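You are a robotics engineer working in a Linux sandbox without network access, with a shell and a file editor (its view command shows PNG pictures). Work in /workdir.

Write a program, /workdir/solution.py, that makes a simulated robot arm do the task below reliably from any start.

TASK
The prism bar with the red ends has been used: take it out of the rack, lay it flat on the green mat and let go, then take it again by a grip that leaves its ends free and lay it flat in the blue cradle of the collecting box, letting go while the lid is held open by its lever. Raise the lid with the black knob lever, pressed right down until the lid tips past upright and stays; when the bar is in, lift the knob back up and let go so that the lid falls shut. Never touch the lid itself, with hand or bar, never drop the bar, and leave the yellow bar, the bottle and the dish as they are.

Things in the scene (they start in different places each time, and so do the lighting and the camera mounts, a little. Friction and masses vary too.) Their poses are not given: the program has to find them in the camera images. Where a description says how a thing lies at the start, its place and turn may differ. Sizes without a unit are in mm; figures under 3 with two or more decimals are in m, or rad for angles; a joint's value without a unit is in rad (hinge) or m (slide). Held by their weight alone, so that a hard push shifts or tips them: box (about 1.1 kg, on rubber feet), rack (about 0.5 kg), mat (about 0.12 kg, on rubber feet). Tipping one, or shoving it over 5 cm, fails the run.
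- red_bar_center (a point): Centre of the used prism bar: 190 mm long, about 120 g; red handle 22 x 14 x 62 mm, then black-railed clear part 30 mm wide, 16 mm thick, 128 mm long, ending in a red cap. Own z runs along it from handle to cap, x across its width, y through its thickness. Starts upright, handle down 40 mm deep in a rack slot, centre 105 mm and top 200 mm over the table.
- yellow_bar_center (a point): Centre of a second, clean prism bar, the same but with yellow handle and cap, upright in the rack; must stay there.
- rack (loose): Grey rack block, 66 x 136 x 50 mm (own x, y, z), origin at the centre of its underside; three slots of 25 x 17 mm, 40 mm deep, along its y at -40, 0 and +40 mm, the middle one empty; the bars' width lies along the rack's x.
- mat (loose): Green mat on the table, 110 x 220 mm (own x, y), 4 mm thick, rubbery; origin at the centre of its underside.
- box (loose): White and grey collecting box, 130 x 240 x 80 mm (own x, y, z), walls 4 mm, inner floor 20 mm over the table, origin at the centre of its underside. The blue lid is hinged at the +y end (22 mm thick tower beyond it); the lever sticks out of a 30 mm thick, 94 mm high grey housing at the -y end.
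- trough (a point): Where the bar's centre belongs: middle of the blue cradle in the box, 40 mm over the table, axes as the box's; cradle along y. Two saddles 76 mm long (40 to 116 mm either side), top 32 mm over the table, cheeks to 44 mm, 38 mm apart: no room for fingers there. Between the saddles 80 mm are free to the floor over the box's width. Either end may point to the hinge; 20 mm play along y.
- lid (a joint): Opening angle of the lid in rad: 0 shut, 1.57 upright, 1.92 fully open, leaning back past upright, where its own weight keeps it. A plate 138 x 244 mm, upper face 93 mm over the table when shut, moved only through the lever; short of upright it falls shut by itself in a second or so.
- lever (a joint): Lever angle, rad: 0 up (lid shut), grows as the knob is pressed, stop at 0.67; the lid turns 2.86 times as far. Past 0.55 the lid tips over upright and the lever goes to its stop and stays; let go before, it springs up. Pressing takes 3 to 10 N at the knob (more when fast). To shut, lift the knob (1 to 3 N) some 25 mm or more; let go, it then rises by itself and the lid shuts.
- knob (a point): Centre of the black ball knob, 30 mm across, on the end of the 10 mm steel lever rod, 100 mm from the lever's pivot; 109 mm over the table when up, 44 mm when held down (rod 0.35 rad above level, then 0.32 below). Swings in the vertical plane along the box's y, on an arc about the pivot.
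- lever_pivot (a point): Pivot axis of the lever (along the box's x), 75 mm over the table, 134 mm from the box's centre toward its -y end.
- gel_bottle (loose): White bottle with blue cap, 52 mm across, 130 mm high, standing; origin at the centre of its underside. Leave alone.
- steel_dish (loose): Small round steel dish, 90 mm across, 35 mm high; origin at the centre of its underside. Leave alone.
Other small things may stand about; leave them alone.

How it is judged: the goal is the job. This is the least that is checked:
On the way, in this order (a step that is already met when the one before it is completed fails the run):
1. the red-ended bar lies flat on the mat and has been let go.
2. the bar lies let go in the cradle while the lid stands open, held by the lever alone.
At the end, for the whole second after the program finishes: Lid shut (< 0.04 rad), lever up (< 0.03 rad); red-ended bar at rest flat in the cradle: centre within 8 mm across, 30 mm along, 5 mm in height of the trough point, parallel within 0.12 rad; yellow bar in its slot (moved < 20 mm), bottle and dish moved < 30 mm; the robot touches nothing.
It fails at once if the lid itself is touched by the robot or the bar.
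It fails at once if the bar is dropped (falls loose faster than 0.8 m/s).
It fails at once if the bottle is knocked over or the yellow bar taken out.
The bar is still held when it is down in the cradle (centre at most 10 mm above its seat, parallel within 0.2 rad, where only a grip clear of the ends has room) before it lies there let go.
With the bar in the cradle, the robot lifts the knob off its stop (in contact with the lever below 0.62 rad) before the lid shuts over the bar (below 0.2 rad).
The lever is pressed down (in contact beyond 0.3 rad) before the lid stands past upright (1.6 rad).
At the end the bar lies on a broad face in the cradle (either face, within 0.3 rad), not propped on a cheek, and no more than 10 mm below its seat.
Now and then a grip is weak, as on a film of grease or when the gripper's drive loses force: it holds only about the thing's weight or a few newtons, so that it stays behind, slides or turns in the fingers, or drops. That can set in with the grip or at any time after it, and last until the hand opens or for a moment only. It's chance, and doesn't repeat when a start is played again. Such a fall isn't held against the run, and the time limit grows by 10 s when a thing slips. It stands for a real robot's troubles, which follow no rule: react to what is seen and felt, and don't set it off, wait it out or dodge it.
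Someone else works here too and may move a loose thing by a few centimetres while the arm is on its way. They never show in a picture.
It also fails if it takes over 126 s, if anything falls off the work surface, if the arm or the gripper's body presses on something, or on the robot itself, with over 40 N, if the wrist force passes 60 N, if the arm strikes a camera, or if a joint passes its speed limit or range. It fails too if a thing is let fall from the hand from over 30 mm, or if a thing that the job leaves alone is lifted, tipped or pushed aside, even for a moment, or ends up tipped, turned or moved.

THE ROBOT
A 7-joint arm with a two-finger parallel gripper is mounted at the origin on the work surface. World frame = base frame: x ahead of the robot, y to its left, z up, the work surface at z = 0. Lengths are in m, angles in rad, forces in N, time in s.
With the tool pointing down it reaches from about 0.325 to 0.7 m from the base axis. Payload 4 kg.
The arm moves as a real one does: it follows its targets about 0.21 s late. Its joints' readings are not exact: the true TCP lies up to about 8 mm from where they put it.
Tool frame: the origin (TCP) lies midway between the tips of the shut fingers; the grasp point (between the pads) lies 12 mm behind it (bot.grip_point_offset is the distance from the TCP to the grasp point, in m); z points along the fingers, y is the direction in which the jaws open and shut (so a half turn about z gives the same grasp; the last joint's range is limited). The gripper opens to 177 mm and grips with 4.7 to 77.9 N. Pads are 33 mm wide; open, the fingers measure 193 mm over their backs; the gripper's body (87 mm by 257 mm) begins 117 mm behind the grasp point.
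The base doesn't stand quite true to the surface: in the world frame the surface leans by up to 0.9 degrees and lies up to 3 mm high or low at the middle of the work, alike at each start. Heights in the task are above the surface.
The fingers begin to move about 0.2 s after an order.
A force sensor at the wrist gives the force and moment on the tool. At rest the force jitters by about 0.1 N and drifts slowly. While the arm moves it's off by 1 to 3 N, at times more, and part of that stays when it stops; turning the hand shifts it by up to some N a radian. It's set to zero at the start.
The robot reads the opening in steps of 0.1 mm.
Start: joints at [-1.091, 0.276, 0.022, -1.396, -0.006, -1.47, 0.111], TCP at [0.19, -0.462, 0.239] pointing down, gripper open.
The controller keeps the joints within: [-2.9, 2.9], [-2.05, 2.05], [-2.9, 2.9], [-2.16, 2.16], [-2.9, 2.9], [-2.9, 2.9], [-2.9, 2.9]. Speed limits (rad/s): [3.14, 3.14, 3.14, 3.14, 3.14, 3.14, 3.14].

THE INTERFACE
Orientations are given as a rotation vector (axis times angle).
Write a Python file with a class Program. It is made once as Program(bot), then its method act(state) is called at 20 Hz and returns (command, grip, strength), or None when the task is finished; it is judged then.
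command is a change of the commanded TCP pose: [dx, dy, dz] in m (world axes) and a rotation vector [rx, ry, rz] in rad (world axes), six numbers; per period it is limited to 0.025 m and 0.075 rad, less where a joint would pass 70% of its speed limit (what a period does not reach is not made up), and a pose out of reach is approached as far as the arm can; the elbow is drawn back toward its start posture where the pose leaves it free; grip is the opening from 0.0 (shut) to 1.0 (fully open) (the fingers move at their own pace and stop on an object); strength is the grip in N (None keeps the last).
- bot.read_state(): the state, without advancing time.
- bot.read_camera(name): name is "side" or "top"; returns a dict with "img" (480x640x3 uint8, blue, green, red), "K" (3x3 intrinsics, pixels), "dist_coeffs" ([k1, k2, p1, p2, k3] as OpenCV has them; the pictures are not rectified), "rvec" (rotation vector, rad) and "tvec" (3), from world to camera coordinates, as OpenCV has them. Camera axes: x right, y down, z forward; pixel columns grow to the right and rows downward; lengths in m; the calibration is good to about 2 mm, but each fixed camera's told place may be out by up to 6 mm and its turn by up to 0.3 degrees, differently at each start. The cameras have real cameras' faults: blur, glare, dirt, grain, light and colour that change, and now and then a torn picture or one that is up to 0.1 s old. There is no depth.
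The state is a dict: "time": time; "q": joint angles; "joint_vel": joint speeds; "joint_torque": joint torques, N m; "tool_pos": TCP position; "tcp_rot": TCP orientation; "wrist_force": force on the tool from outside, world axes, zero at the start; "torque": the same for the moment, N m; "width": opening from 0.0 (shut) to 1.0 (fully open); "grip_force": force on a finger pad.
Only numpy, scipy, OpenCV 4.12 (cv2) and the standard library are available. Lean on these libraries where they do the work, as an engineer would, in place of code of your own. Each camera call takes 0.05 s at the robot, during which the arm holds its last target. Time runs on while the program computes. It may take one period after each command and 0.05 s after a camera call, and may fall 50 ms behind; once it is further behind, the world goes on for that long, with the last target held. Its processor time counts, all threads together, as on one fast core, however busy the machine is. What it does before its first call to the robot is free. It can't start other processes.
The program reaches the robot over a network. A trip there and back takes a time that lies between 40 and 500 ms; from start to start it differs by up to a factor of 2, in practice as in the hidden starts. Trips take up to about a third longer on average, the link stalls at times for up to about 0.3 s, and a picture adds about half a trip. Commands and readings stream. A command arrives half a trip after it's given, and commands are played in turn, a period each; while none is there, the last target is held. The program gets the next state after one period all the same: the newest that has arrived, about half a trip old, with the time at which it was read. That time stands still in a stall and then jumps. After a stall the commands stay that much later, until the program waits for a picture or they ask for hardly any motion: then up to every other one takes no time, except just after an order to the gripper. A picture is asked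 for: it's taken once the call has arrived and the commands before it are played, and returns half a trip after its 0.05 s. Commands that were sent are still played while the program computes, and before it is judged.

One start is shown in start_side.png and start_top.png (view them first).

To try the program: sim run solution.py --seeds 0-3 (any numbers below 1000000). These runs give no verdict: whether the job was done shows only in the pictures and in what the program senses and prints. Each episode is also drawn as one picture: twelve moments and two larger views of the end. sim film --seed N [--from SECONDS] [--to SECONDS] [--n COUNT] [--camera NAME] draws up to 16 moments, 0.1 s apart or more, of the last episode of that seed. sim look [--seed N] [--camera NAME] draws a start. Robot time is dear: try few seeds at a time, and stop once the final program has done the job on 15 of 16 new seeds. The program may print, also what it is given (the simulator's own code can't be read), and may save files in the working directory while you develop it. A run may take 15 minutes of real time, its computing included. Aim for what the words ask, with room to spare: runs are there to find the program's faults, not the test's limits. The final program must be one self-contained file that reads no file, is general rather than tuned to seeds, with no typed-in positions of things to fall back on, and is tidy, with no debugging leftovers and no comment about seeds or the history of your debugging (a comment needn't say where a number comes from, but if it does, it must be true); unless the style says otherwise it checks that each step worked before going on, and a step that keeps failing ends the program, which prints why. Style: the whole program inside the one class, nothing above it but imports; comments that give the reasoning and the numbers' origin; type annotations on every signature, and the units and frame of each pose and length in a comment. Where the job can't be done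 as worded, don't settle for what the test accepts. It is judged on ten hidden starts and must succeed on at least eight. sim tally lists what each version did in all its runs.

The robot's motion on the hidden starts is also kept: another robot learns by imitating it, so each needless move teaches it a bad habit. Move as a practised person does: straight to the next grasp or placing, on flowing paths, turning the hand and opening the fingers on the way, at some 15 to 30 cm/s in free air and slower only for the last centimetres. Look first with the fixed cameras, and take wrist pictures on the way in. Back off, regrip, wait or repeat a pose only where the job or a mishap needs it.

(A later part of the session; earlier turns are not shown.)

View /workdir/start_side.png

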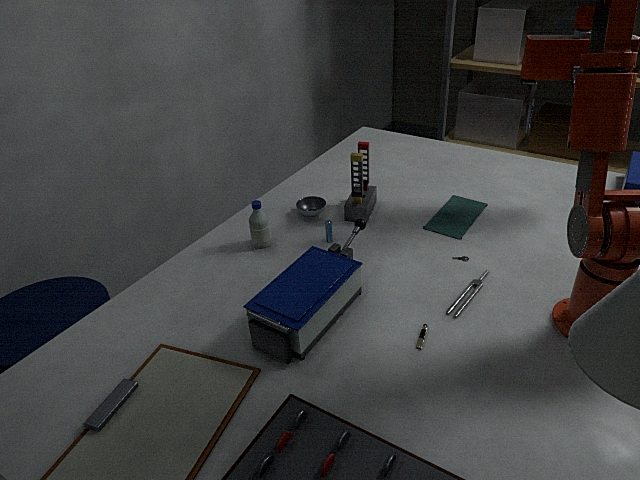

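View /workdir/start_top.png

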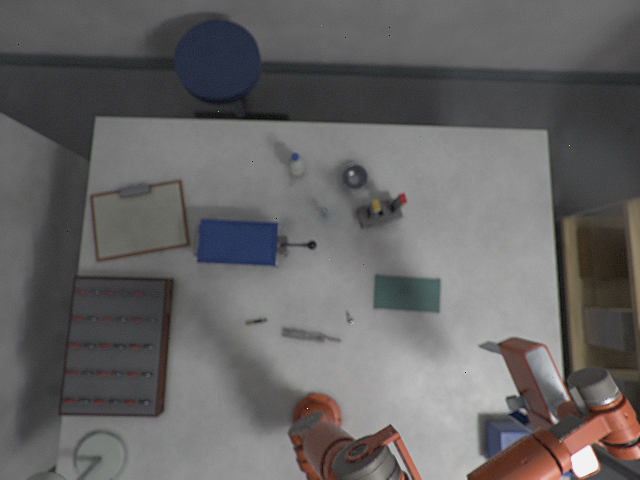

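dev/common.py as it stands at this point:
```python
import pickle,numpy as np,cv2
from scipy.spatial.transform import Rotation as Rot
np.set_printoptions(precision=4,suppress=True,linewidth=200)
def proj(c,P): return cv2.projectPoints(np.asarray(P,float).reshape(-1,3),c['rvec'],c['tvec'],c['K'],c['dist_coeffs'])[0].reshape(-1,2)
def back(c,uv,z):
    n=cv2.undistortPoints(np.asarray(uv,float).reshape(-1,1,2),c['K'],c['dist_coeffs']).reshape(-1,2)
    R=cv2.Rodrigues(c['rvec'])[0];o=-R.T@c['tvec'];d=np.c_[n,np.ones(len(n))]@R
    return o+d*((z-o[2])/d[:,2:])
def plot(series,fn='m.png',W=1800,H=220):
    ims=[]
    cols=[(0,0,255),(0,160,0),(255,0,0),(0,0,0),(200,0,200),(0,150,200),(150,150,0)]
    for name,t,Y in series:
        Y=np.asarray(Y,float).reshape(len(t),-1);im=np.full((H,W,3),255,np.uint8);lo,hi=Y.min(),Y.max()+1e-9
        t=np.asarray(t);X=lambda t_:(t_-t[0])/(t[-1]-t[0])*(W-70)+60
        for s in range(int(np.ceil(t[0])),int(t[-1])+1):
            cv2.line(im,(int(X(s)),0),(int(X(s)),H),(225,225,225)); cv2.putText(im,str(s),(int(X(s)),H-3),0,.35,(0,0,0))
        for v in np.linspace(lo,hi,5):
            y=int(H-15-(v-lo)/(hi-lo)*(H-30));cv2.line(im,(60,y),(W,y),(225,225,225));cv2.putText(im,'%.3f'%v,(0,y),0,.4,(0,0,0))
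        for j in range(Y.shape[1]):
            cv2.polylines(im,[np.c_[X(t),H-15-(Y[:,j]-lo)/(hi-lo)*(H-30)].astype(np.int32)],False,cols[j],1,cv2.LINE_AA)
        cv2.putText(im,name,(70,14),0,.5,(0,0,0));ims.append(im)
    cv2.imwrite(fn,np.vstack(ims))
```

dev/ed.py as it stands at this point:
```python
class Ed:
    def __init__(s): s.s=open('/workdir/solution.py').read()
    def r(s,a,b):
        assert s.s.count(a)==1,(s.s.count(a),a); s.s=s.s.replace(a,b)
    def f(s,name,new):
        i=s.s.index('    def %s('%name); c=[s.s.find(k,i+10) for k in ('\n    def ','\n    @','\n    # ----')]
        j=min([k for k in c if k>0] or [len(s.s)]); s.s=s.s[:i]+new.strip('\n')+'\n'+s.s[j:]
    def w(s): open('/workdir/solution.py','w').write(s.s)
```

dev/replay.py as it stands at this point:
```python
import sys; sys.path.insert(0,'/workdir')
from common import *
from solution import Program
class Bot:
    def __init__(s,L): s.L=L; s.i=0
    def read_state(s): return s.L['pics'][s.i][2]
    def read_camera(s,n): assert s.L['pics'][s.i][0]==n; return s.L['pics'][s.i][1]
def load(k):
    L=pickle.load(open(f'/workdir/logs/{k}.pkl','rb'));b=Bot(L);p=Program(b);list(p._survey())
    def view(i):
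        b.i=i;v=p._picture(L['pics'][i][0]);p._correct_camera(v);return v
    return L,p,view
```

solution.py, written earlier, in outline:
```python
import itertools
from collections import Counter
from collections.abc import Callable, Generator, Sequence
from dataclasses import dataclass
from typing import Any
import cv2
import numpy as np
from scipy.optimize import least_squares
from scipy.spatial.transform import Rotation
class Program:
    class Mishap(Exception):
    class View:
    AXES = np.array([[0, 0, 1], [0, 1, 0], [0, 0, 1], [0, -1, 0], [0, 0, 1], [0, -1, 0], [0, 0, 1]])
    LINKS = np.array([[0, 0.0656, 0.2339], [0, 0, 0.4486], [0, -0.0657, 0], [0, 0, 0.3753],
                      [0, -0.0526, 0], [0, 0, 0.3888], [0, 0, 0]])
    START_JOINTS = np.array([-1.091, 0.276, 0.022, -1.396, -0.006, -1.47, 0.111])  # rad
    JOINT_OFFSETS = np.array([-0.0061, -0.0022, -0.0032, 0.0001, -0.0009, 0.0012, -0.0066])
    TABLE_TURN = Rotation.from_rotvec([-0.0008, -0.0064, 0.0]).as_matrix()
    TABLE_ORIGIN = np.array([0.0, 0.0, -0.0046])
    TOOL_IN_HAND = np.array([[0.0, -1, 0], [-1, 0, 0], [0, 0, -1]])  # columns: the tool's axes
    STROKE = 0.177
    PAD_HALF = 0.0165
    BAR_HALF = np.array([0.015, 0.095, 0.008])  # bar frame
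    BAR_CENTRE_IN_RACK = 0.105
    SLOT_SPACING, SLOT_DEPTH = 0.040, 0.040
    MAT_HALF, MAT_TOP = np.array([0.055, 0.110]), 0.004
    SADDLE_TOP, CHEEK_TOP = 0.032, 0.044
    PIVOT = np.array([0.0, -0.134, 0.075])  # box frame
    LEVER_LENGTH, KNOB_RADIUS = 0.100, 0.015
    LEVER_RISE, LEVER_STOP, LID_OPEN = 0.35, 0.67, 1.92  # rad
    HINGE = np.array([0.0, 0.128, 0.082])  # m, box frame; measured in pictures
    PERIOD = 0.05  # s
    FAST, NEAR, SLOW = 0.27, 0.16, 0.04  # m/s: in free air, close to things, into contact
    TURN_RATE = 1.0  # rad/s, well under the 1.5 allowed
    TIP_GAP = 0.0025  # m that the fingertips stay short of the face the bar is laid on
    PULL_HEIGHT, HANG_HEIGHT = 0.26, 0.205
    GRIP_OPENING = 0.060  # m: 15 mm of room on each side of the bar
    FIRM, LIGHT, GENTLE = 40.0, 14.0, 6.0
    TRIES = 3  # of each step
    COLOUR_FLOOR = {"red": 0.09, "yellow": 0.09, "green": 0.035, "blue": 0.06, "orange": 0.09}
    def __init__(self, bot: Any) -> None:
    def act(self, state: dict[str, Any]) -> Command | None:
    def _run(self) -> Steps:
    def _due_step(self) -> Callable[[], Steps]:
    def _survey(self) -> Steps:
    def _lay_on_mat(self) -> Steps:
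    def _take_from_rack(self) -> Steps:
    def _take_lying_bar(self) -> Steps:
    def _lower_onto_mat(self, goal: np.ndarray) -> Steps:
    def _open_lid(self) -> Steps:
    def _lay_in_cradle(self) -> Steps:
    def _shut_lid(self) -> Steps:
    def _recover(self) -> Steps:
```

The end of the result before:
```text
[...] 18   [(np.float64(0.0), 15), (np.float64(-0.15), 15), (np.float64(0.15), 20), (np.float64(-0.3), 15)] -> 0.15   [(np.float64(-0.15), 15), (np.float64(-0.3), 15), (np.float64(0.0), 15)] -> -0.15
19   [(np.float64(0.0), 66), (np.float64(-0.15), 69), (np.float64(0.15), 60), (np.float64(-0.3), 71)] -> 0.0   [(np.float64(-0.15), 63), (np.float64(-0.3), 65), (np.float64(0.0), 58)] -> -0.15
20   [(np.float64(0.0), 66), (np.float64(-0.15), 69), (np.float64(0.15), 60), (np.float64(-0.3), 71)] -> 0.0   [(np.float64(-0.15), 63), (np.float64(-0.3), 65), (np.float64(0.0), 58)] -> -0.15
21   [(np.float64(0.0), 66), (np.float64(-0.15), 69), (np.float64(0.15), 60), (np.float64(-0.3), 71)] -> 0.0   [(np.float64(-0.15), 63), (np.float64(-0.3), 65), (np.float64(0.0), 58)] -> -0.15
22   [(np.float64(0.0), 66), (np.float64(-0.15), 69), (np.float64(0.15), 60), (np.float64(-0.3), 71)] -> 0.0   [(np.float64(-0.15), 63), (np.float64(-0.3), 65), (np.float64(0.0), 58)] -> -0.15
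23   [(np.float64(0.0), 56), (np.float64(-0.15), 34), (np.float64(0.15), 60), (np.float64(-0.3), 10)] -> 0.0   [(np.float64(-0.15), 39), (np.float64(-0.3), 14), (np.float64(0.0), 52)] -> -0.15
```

```bash
cd /workdir; sim film --seed 14 --from 11.5 --to 33.1 --n 16 --camera top; cd dev; python3 - <<'E'
import sys; sys.path.insert(0,'/workdir')
from common import *
from solution import Program
class Bot:
    def __init__(s,d): s.d=d
    def read_state(s): return s.d['state']
    def read_camera(s,n): return s.d[n][0]
for k in (18,14):
    d=pickle.load(open(f'../data/s{k}.pkl','rb'));p=Program(Bot(d));list(p._survey());p.in_rack=False;p.pose[3]=0;print(p.places);a=p._plan_press();print(a[[0,-1]],p._reach_margin(a))
E
```

View /workdir/pics/part_2_14.png

```text
picture: /workdir/pics/part_2_14.png
{'box': array([ 0.4756,  0.098 , -0.1857]), 'mat': array([ 0.3754, -0.3769, -0.0933]), 'rack': array([ 0.5986, -0.2183, -2.805 ]), 'bottle': array([ 0.7733,  0.1132, -0.0006])}
[[ 0.4347 -0.1193  0.1234 -0.1857  0.15    0.    ]
 [ 0.4326 -0.1307  0.0639 -0.1857  0.15    0.    ]] [0.1467 0.1432 0.1399 0.1365 0.1332 0.1299 0.1268 0.1237 0.1208 0.1179]
{'box': array([0.6259, 0.2042, 0.1629]), 'mat': array([ 0.3903, -0.3127, -0.0049]), 'rack': array([ 0.5464, -0.1695, -2.7972]), 'bottle': array([0.8344, 0.1011, 0.05  ])}
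[[ 0.6621 -0.0162  0.1243  0.1629  0.      0.    ]
 [ 0.664  -0.0277  0.0633  0.1629  0.      0.    ]] [0.1112 0.1132 0.1152 0.1173 0.1194 0.1216 0.1238 0.126  0.1283 0.1305]
```

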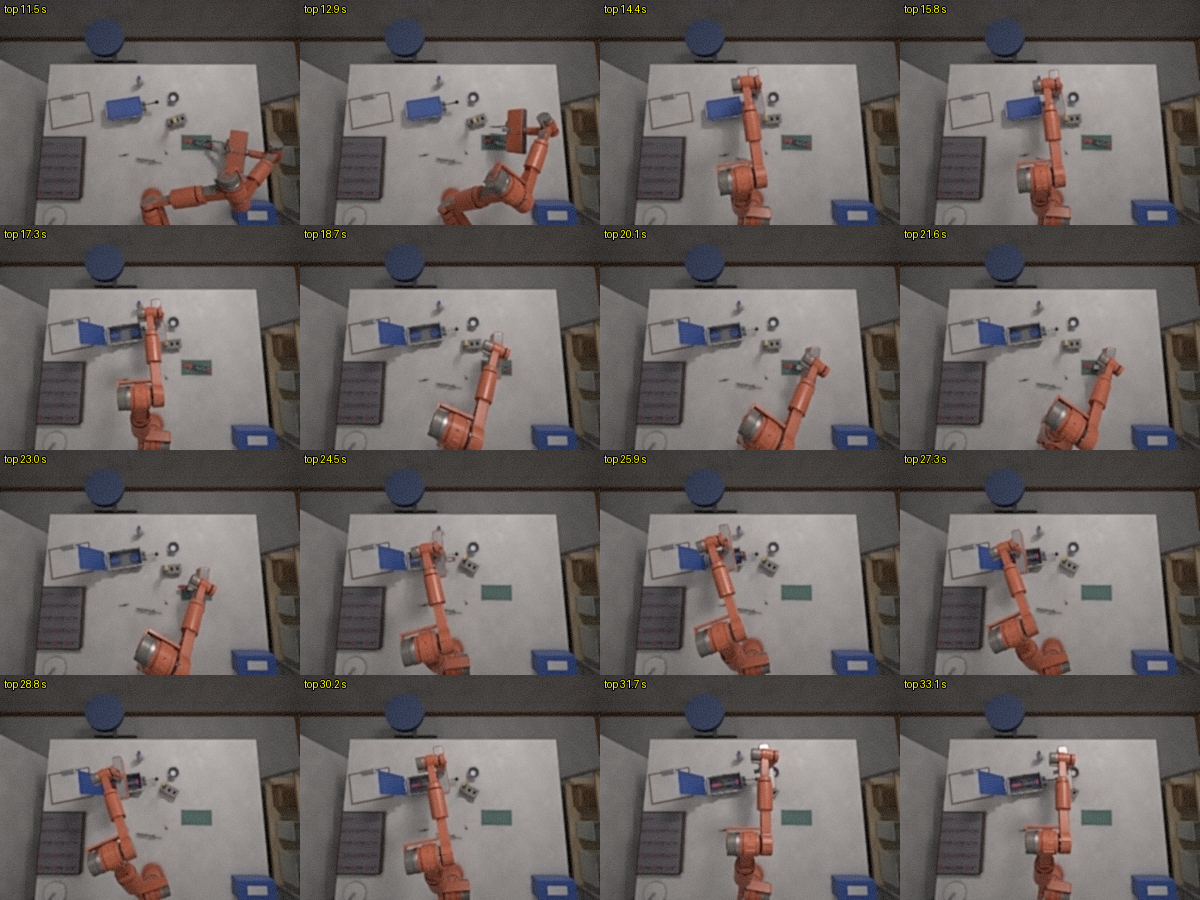

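```bash
cd /workdir/dev; python3 - <<'EOF'
from ed import Ed
e=Ed()
e.f('_travel','''
    def _travel(self, goal: np.ndarray) -> Steps:
        """Go to goal in one flowing move, by the shortest route that keeps clear of everything."""
        # First straight up: out of the box or off the table, and out of the rack so far that
        # the bar is either free or, if a weak grip left it behind, no longer in the fingers.
        leaving_rack = self.in_rack and self.hold is not None
        self.in_rack = self.in_rack and not leaving_rack
        in_box = np.all(np.abs(self._seen_from("box", self.pose[[0, 1, 3]])[:2]) < [0.07, 0.125])
        free = self.PULL_HEIGHT - 0.01 if leaving_rack else 0.1 if in_box else min(self.pose[2] + 0.02, 0.085)
        routes = self._routes(goal, free, self.NEAR if leaving_rack else self.FAST)
        obstacles = self._obstacles()
        best, least = None, np.inf
        for length, route in sorted(routes, key=itemgetter(0)):
            if length >= least:
                break
            checked = route[np.argmax(route[:, 2] >= min(free, route[:, 2].max())):][::2]
            room = self._clearance(checked, obstacles, hold=self.hold)
            # Keep 35 mm from things, as they may be moved, and the fingertips 0.1 m up, over the
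            # small ones that stand about; less only near ends that have less themselves.
            ends = np.linalg.norm(checked[:, None, :2] - checked[[0, -1], :2], axis=2)
            wanted = np.minimum((room[[0, -1]] + 0.15 * ends).min(axis=1), 0.035)
            height = np.minimum((np.array([self.pose[2], goal[2]]) + 0.6 * ends).min(axis=1), 0.1)
            lack = max(np.max(wanted - room) - 0.004, np.max(height - checked[:, 2]) - 0.004, 0)
            if length + 40 * lack < least and np.all(room > np.minimum(wanted - 0.008, 0.008)):
                best, least = route, length + 40 * lack
        if best is None:
            raise self.Mishap("there is no clear way for the hand")
        yield from self._play(best, 20.0)

    def _routes(self, goal: np.ndarray, free: float, rising: float) -> list[tuple[float, np.ndarray]]:
        """Arched and bowed paths to goal, with their lengths (m).

        Each first goes straight up to the height free (m), at the speed rising (m/s).
        """
        routes = []
        chord = goal[:2] - self.pose[:2]
        span = max(np.linalg.norm(chord), 1e-3)
        for top, corner in itertools.product(np.arange(min(self.pose[2], goal[2]), 0.33, 0.03), (0.3, 0.06)):
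            stations, speeds, blends = [goal], [self.FAST], []
            if top > goal[2]:
                stations.insert(0, self._at_height(goal, top))
                speeds.insert(0, self.FAST)
                blends.insert(0, min(top - goal[2] + 0.02, corner))
            up = max(top, free + 0.01 if free > self.pose[2] else 0)
            if up > self.pose[2]:
                stations.insert(0, self._at_height(self.pose, up))
                speeds.insert(0, rising)
                # The next leg sets off gently, so it may begin 15 mm early.
                blends.insert(0, min(up - max(free, self.pose[2]) + 0.015, corner))
            path = self._path(stations, speeds, blends)
            bulge = np.sin(np.pi * (path[:, :2] - self.pose[:2]) @ chord / span ** 2) ** 2
            for bow in (0, -0.1, 0.1, -0.2, 0.2) if span > 0.15 else (0,):  # as shares of the span
                route = path + np.outer(bow * bulge, [-chord[1], chord[0], 0, 0, 0, 0])
                routes.append((np.linalg.norm(np.diff(route[:, :3], axis=0), axis=1).sum(), route))
        return routes
''')
e.r("from typing import Any","from operator import itemgetter\nfrom typing import Any")
e.f('_locate','''
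    def _locate(self, views: list[View], parts: Parts, guess: np.ndarray, known: bool) -> np.ndarray | None:
        """A thing's place within some 6 cm and 0.3 rad of guess, which is known if measured before."""
        def model(place: np.ndarray) -> Program.Parts:
            return [(colour, self._put(corners, place)) for colour, corners in parts]

        # The least change that explains the picture is believed, so that the earlier measurement
        # supplies what the robot now hides: none, else a shift, else a shift and a turn.
        changes = [(np.zeros(0), 0.006), (np.zeros(1), 0.006), (np.linspace(-0.3, 0.3, 13), 0.05)]
        for view in views[::-1]:
            best, most = None, 0.0
            for turns, doubt in changes if known else changes[2:]:
                start = self._match(view, parts, guess, turns, (20, 20)) if len(turns) else guess
                place = self._fit([view], model, start, np.array([0.004, 0.004, doubt]))
                seen, coloured = self._support(view, model(place))
                fitting = self._fitting(view, model(place))
                if seen > 0.15 and coloured > 0.6 and fitting > max(0.35, most + 0.12):
                    best, most = place, fitting
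                if most > 0.75:
                    break
            if best is not None:
                return best
        return None
''')
e.r('''               reach: tuple[int, int]) -> tuple[np.ndarray, float]:
        """The place that best covers the parts' colours, and the mean evidence there.
''','''               reach: tuple[int, int]) -> np.ndarray:
        """The place at which the parts best cover their colours.
''')
e.r("guess[2] + best[1]], float(best[0])","guess[2] + best[1]]")
e.r("guess, _ = self._match(","guess = self._match(")
e.r('''    def _edges(self, view: View, colour: str, corners: np.ndarray, reach: float) -> tuple[np.ndarray, ...]:
        """Measure where a solid's colour ends, within reach (px) of its expected outline.

        Returns, for each point found: its mix of the corners, its pixel and the outward normal.
        """
''','''    def _fitting(self, view: View, parts: Parts) -> float:
        """The share of the parts' visible outline that has an edge within a pixel of it."""
        visible = fitting = 0
        for colour, corners in parts:
            pixels = self._project(view, corners)
            visible += len(self._outline(view, colour, pixels)[0])
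            mix, found, _ = self._edges(view, colour, corners, 2.0)
            fitting += np.sum(np.linalg.norm(mix @ pixels - found, axis=1) < 1.1)
        return fitting / max(visible, 1)

    def _outline(self, view: View, colour: str, pixels: np.ndarray) -> tuple[np.ndarray, np.ndarray]:
        """Visible points 1.5 px apart around corners (px): each one's mix of them and outward normal."""
''')
e.r('''        pixels = self._project(view, corners)
        first = cv2''','''        first = cv2''')
e.r('''        mix = left * np.eye(len(corners))[first[side]] + (1 - left) * np.eye(len(corners))[second[side]]
        normals = sides[side, ::-1] * [1, -1] / lengths[side, None]
''','''        mix = left * np.eye(len(pixels))[first[side]] + (1 - left) * np.eye(len(pixels))[second[side]]
        normals = sides[side, ::-1] * [1, -1] / lengths[side, None]
        # Orange is the robot itself, which is blanked out for all else.
        visible = (self._sample(view.free, mix @ pixels + 2 * normals) > 0) | (colour == "orange")
        return mix[visible], normals[visible]

    def _edges(self, view: View, colour: str, corners: np.ndarray, reach: float) -> tuple[np.ndarray, ...]:
        """Measure where a solid's colour ends, within reach (px) of its expected outline.

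        Returns, for each point found: its mix of the corners, its pixel and the outward normal.
        """
        pixels = self._project(view, corners)
        mix, normals = self._outline(view, colour, pixels)
        if len(mix) == 0:
            return mix, normals, normals
''')
e.r('''        if colour != "orange":
            good &= self._sample(view.free, found + 2 * normals) > 0
''','')
e.r('''        along = np.arange(0.5, lengths.sum(), 1.5)''','''        along = np.arange(0, lengths.sum(), 1.5)''')
e.r('''            return [("red", cap), ("yellow", cap * [1, -1, 1])]''','''            return [("yellow", cap * [1, -1, 1])] + [("red", cap)] * self.in_rack''')
e.r('''        self.unloaded = np.array(self.state["wrist_force"])
''','''        if not self.in_rack:
            self._track(views, "rack", None)  # the yellow bar is what routes must clear most
        self.unloaded = np.array(self.state["wrist_force"])
''')
e.w()
EOF
cat > calib2.py <<'E'
from replay import *
import glob,os
from scipy.optimize import least_squares
rod=lambda v:cv2.Rodrigues(np.asarray(v,float))[0]
names='dq1 dq2 dq3 dq4 dq5 dq6 dq7 tz rx ry hx hy z0 z1 r oy ox lidz hy hz sad sag2 sag4 sag6 f0 f1 k0 k1 cx0 cy0 cx1 cy1 bo0 bo1 bb0 bb1 br0 br1 bg0 bg1'.split()
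P0=Program
g0=np.r_[P0.JOINT_OFFSETS,0,0,0,.1286,.0274,.1472,.2447,.014,-.0008,0,.089,.128,.082,.027,np.zeros(19)]
free=sys.argv[1] if len(sys.argv)>1 else ''
gs=np.r_[np.full(7,.006),.004,.012,.012,np.full(6,.005),.002 if 'x' in free else 1e-6,.002,.005,.005,.003,np.full(3,3e-4 if 's' in free else 1e-9),np.full(4,.01 if 'i' in free else 1e-7),np.full(4,3 if 'i' in free else 1e-5),np.full(8,.5)];NG=len(g0)
def fk(p,st,g):
    q=np.array(st['q'])+g[:7]
    if 'joint_torque' in st: q[[1,3,5]]+=g[21:24]*(st['joint_torque'][[1,3,5]]-[-45,15,0])
    R=np.eye(3);e=np.zeros(3)
    for a,l,x in zip(p.AXES,p.LINKS,q): R=R@rod(a*x);e=e+R@l
    return (e-p.TABLE_ORIGIN)@p.TABLE_TURN,p.TABLE_TURN.T@(R*[-1,-1,1])@p.TOOL_IN_HAND.T
tab=lambda g,P:(P-[.5,0,0])@rod([g[8],g[9],0]).T+[.5,0,g[7]]
def pr(v,g,d,P):
    ci=int(v.name=='side');loc=(P-v.centre-d[:3])@(v.turn@rod(d[3:])).T;K=v.intrinsics.copy();K[:2,:2]*=1+g[24+ci];K[:2,2]+=g[28+2*ci:30+2*ci];D=v.distortion.copy();D[0]+=g[26+ci]
    return cv2.projectPoints(loc,np.zeros(3),np.zeros(3),K,D)[0].reshape(-1,2)
GR=P0._grid([-1,1],[-1,1],[0,1],np.linspace(0,np.pi/2,4))
def housing(g):
    xs,ys,z,a=GR;r=g[14];return np.c_[xs*(g[10]-r+r*np.cos(a))+g[16],ys*(g[11]-r+r*np.sin(a))+g[15],g[12]+z*(g[13]-g[12])]
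eps=[]
for fn in sorted(glob.glob('../logs/*.pkl')):
    k=os.path.basename(fn)[:-4]
    if k in('20304',): continue
    L,p,view=load(k);log=L['log'];t=np.array([l[0]['time'] for l in log]);items=[];y=[np.zeros(12),p.places['box'],p.places['mat']];ny=18
    p.bot.i=0;v=p._picture('top');items+=[('lid',v,12),('mat',v,15)];opened=None;gr=np.array([l[0]['grip_force']>10 and l[0]['width']<.18 for l in log]);Z=np.array([l[0]['tool_pos'][2] for l in log])
    rel=[i for i in range(1,len(log)) if gr[i-1] and not gr[i]];nhold=0
    for i in range(1,len(L['pics'])):
        n,c,st=L['pics'][i];v=view(i);j=np.searchsorted(t,st['time'])
        if i==len(L['pics'])-1: items.append(('hand',v,st));continue
        if np.abs(st['joint_vel']).max()<.05: items.append(('hand',v,st))
        if n=='top' and not p._track([v],'box',None): p.lid_open=True;p._track([v],'box',None)
        if p.lid_open:
            if opened is None: opened=ny;y.append(p.places['box']);ny+=3
            items.append(('open',v,opened))
        elif n=='top': items.append(('lid',v,12))
        last=[r for r in rel if r<=j]
        held=st['grip_force']>10 and st['grip_force']<20 and st['width']*177<30.3
        incr=last and st['grip_force']<1 and .025<Z[last[-1]]<.04
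        if held or incr:
            s_=st if held else log[last[-1]-2][0];e,H=fk(p,s_,g0);lean=-Rot.from_matrix(H).as_euler('ZXY')[1]
            if incr and (s_['width']*177>30.3 or k=='22089'): continue
            cap=1 if sum(p._support(v,[('red',e+(x*[1,1,1]+p._pinch(lean))@(H@p._turned(0,-lean)).T) for x in p._bar_ends()])[1:])>sum(p._support(v,[('red',e+(x*[1,-1,1]+p._pinch(lean))@(H@p._turned(0,-lean)).T) for x in p._bar_ends()])[1:]) else -1
            if n=='top' or held: items.append(('bar',v,(s_,lean,cap,ny,.001*(not held))));y.append([0.]);ny+=1
    y=np.concatenate(y);y[:6]=p.corrections['top'];y[6:12]=p.corrections['side']
    eps.append(dict(k=k,p=p,items=items,y=y))
def solids(e,g,y):
    p=e['p'];lid=p._cuboid([-.069,-.122,g[17]-.004],[.069,.122,g[17]])
    for kind,v,a in e['items']:
        if kind=='hand': t,H=fk(p,a,g);S=[('orange',t+housing(g)@H.T)]
        elif kind=='lid': S=[('blue',tab(g,p._put(lid,y[a:a+3])))]
        elif kind=='mat': S=[('green',tab(g,p._put(p._parts('mat')[0][1],y[a:a+3])))]
        elif kind=='open':
            h=np.array([0,g[18],g[19]]);sd=p._cuboid([-g[20],.04,.02],[g[20],.116,.044])
            S=[('blue',tab(g,p._put(x,y[a:a+3]))) for x in [h+(lid-h)@rod([-1.92,0,0]).T]+[sd,sd*[1,-1,1]]*(v.name=='top')]
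        else:
            st,lean,cap,iy,dz=a;t,H=fk(p,st,g);S=[('red',t-[0,0,dz]+(x*[1,cap,1]+p._pinch(lean)+[0,y[iy],0])@(H@rod([lean,0,0])).T) for x in p._bar_ends()]
        for col,P in S: yield kind,v,col,P,y[6:12] if v.name=='side' else y[:6]
BI=dict(orange=32,blue=34,red=36,green=38)
def res(e,g,y):
    return [(((mix@pr(v,g,d,P)-f)*n).sum(1)+g[BI[col]+(v.name=='side')]) for (kind,v,col,P,d),(mix,f,n) in zip(solids(e,g,y),e['E'])]
def eres(e,g,y): return np.concatenate([r*(1.2 if k[0]=='bar' else .5) for r,k in zip(res(e,g,y),e['K'])]+[y[:12]/np.tile([.003]*3+[.0025]*3,2),(y[12:]-e['y0'][12:])/.02])
log=pickle.load(open('../data/touch_17359.pkl','rb'))[0];touch=[([l[0] for l in log if abs(l[0]['tool_pos'][1]-y0)<.01 and l[0]['tool_pos'][2]<z0][0],0) for y0,z0 in((-.43,-.0025),(.1,-.0034))]
log=pickle.load(open('../data/open_17359.pkl','rb'))[0]
for q,h in [([-0.513,0.8999,0.13764,-1.00098],0),([-0.54572,0.58552,0.01389,-1.60269],.004),([-0.95678,0.91613,0.29949,-1.06455],.004+.016*np.sin(.6)),([0.12836,0.60133,-0.38971,-2.03675],.004+.016*np.sin(.6)),([-0.25591,0.29972,-0.11821,-2.11381],0)]:
    touch.append((min((l[0] for l in log),key=lambda s:np.abs(s['q'][:4]-q).sum()),h))
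def gres(g): return np.r_[(g-g0)/gs,[(((fk(p,st,g)[0]-[.5,0,g[7]])@rod([g[8],g[9],0]))[2]-h)/.0001 for st,h in touch]]
g=g0.copy()
for e in eps: e['y0']=e['y'].copy()
for reach in(3,2,2):
    for e in eps:
        p=e['p'];e['E']=[];e['K']=[]
        for kind,v,col,P,d in solids(e,g,e['y']):
            p._project=lambda v_,P_,c=None:pr(v_,g,d,P_);e['E'].append(p._edges(v,col,P,float(reach)));del p._project;e['K'].append((kind,v.name))
    for it in range(2):
        S=np.zeros((NG,NG));b=np.zeros(NG)
        for e in eps:
            z=np.r_[g,e['y']];r=eres(e,g,e['y']);h=np.r_[np.minimum(gs*1e-2,1e-6),np.full(len(e['y']),1e-6)]
            J=np.array([(eres(e,(z+d)[:NG],(z+d)[NG:])-r)/d.sum() for d in np.diag(h)]).T;W=np.r_[1/(1+(np.concatenate(res(e,g,e['y']))/.6)**2),np.ones(len(e['y']))]
            H=J.T@(J*W[:,None]);c=J.T@(r*W);e['A']=np.linalg.solve(H[NG:,NG:],np.c_[H[NG:,:NG],c[NG:]]);S+=H[:NG,:NG]-H[:NG,NG:]@e['A'][:,:-1];b+=c[:NG]-H[:NG,NG:]@e['A'][:,-1]
        r=gres(g);J=np.array([(gres(g+d)-r)/d.sum() for d in np.diag(np.minimum(gs*1e-2,1e-6))]).T;S+=J.T@J;b+=J.T@r
        dg=-gs*np.linalg.solve(S*np.outer(gs,gs),b*gs);g=g+dg
        for e in eps: e['y']=e['y']-e['A'][:,-1]-e['A'][:,:-1]@dg
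print(' '.join('%s=%.5f'%a for a in zip(names,g)));print('touch',gres(g)[NG:]*.1,'\ncam mean',np.mean([e['y'][:12] for e in eps],0))
print('cost',sum(np.log1p((np.concatenate(res(e,g,e['y']))/.6)**2).sum() for e in eps))
from collections import defaultdict
T=defaultdict(list)
for e in eps:
    for (kind,v,col,P,d),r,(m,f,n) in zip(solids(e,g,e['y']),res(e,g,e['y']),e['E']):
        ok=abs(r)<1.3
        if ok.sum()>12: T[kind+v.name+(' near box' if P[:,1].mean()>.03 and kind in('hand','bar') else '')].append(np.linalg.lstsq(np.r_[n[ok],np.eye(2)],np.r_[r[ok],0,0],rcond=None)[0])
for k,a in sorted(T.items()): print(k,len(a),np.mean(a,0).round(2),np.std(a,0).round(2))
E
export OPENBLAS_NUM_THREADS=1; for f in n s i xsi; do (python3 calib2.py $f > /tmp/c_$f.txt 2>&1 &) ; done; sleep 100; while pgrep -f calib2.py >/dev/null; do sleep 5; done; tail -n 30 /tmp/c_*.txt
```

```text
==> /tmp/c_i.txt <==
dq1=-0.00767 dq2=-0.00391 dq3=-0.00554 dq4=-0.00064 dq5=0.00088 dq6=0.00052 dq7=-0.01150 tz=0.00057 rx=-0.00098 ry=-0.00109 hx=0.12810 hy=0.02679 z0=0.14843 z1=0.24580 r=0.01323 oy=0.00032 ox=0.00000 lidz=0.09237 hy=0.12800 hz=0.08408 sad=0.02808 sag2=-0.00000 sag4=-0.00000 sag6=0.00000 f0=0.00236 f1=-0.00190 k0=-0.02084 k1=-0.00416 cx0=-0.88957 cy0=-0.08932 cx1=-0.80091 cy1=0.20875 bo0=0.17914 bo1=0.50745 bb0=-0.11019 bb1=0.17234 br0=0.41178 br1=-0.01984 bg0=-0.33293 bg1=0.00000
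touch [-0.0609 -0.0001 -0.0533  0.2907 -0.0697 -0.0409 -0.0701] 
cam mean [ 0.0002  0.0003  0.0002  0.0006 -0.0002  0.0005 -0.0008 -0.0008  0.0003  0.0004 -0.0006 -0.0001]
cost 10133.486023767315
barside 8 [ 0.07 -0.01] [0.22 0.07]
barside near box 15 [-0.03  0.01] [0.1  0.13]
bartop 12 [-0.01 -0.  ] [0.11 0.25]
bartop near box 19 [ 0.07 -0.05] [0.3  0.14]
handside 20 [-0.03 -0.06] [0.14 0.21]
handside near box 17 [0.07 0.07] [0.14 0.21]
handtop 46 [-0.02 -0.06] [0.28 0.26]
handtop near box 16 [0.04 0.04] [0.22 0.24]
lidtop 40 [-0. -0.] [0.05 0.06]
mattop 10 [-0.01 -0.  ] [0.02 0.02]
openside 26 [0.02 0.03] [0.14 0.16]
opentop 109 [-0.    0.01] [0.3  0.14]

==> /tmp/c_n.txt <==
dq1=-0.00657 dq2=-0.00338 dq3=-0.00526 dq4=-0.00100 dq5=0.00060 dq6=0.00105 dq7=-0.01100 tz=0.00022 rx=-0.00068 ry=-0.00061 hx=0.12811 hy=0.02682 z0=0.14800 z1=0.24510 r=0.01355 oy=-0.00093 ox=0.00000 lidz=0.09381 hy=0.12695 hz=0.08472 sad=0.02828 sag2=-0.00000 sag4=-0.00000 sag6=0.00000 f0=0.00000 f1=-0.00000 k0=-0.00000 k1=-0.00000 cx0=-0.00000 cy0=0.00000 cx1=-0.00000 cy1=0.00000 bo0=0.17802 bo1=0.51628 bb0=-0.15486 bb1=0.14119 br0=0.41552 br1=-0.03528 bg0=-0.34339 bg1=0.00000
touch [-0.0669 -0.0319 -0.0571  0.2968 -0.0881 -0.0234 -0.0394] 
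cam mean [ 0.     -0.0009  0.      0.0024 -0.0005  0.0002 -0.002  -0.0009  0.0003  0.0011 -0.0009  0.0007]
cost 10362.913644186783
barside 8 [ 0.02 -0.04] [0.18 0.07]
barside near box 15 [-0.03 -0.01] [0.1  0.13]
bartop 12 [-0.02 -0.04] [0.11 0.25]
bartop near box 19 [ 0.08 -0.03] [0.31 0.14]
handside 20 [-0.   -0.07] [0.15 0.23]
handside near box 17 [0.08 0.12] [0.15 0.25]
handtop 46 [-0.04 -0.03] [0.3  0.28]
handtop near box 16 [0.13 0.22] [0.22 0.22]
lidtop 40 [-0. -0.] [0.06 0.06]
mattop 10 [-0.01 -0.  ] [0.02 0.02]
openside 26 [0.07 0.08] [0.13 0.14]
opentop 109 [0.01 0.  ] [0.27 0.14]

==> /tmp/c_s.txt <==
dq1=-0.00653 dq2=-0.00316 dq3=-0.00412 dq4=-0.00160 dq5=0.00013 dq6=0.00029 dq7=-0.00977 tz=0.00077 rx=-0.00052 ry=-0.00018 hx=0.12809 hy=0.02681 z0=0.14806 z1=0.24518 r=0.01360 oy=-0.00132 ox=0.00000 lidz=0.09365 hy=0.12692 hz=0.08462 sad=0.02829 sag2=-0.00003 sag4=-0.00022 sag6=-0.00002 f0=0.00000 f1=-0.00000 k0=-0.00000 k1=-0.00000 cx0=-0.00000 cy0=0.00000 cx1=-0.00000 cy1=0.00000 bo0=0.18015 bo1=0.51269 bb0=-0.16182 bb1=0.12638 br0=0.42140 br1=-0.04537 bg0=-0.35264 bg1=0.00000
touch [-0.0671 -0.0399 -0.0688  0.3292 -0.1054 -0.0321 -0.0255] 
cam mean [ 0.0002 -0.0009  0.0001  0.0023 -0.0006  0.     -0.0018 -0.0013  0.0004  0.001  -0.0008  0.0007]
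cost 10253.484101021317
barside 8 [ 0.02 -0.07] [0.19 0.09]
barside near box 15 [-0.04 -0.02] [0.1  0.11]
bartop 12 [-0.01 -0.05] [0.11 0.21]
bartop near box 19 [0.07 0.  ] [0.31 0.13]
handside 20 [ 0.01 -0.03] [0.14 0.18]
handside near box 17 [0.07 0.08] [0.15 0.23]
handtop 46 [-0.03 -0.05] [0.3  0.28]
handtop near box 16 [0.13 0.22] [0.23 0.19]
lidtop 40 [-0. -0.] [0.06 0.06]
mattop 10 [-0.01 -0.  ] [0.02 0.02]
openside 26 [0.08 0.08] [0.15 0.17]
opentop 109 [0.01 0.  ] [0.27 0.14]

==> /tmp/c_xsi.txt <==
dq1=-0.00761 dq2=-0.00373 dq3=-0.00467 dq4=-0.00130 dq5=0.00050 dq6=0.00001 dq7=-0.01043 tz=0.00092 rx=-0.00087 ry=-0.00064 hx=0.12804 hy=0.02676 z0=0.14843 z1=0.24579 r=0.01326 oy=-0.00008 ox=0.00001 lidz=0.09230 hy=0.12795 hz=0.08406 sad=0.02811 sag2=-0.00002 sag4=-0.00017 sag6=0.00005 f0=0.00240 f1=-0.00107 k0=-0.02031 k1=-0.00413 cx0=-0.90179 cy0=-0.18872 cx1=-0.88814 cy1=0.21369 bo0=0.18802 bo1=0.50186 bb0=-0.12078 bb1=0.14236 br0=0.41366 br1=-0.03072 bg0=-0.34436 bg1=0.00000
touch [-0.0648 -0.0025 -0.0583  0.3113 -0.0786 -0.0488 -0.0626] 
cam mean [ 0.0004  0.0002  0.0002  0.0006 -0.0002  0.0004 -0.0007 -0.0009  0.0005  0.0004 -0.0005 -0.0001]
cost 10066.716620293852
barside 8 [ 0.03 -0.04] [0.17 0.08]
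barside near box 15 [-0.02 -0.  ] [0.1  0.12]
bartop 12 [ 0.   -0.01] [0.11 0.26]
bartop near box 19 [ 0.07 -0.03] [0.3  0.14]
handside 20 [-0.01 -0.04] [0.14 0.18]
handside near box 17 [0.05 0.04] [0.14 0.2 ]
handtop 46 [-0.01 -0.08] [0.28 0.26]
handtop near box 16 [0.04 0.06] [0.22 0.21]
lidtop 40 [-0. -0.] [0.05 0.06]
mattop 10 [-0.   -0.01] [0.02 0.02]
openside 26 [0.03 0.03] [0.16 0.18]
opentop 109 [-0.    0.01] [0.3  0.14]
```

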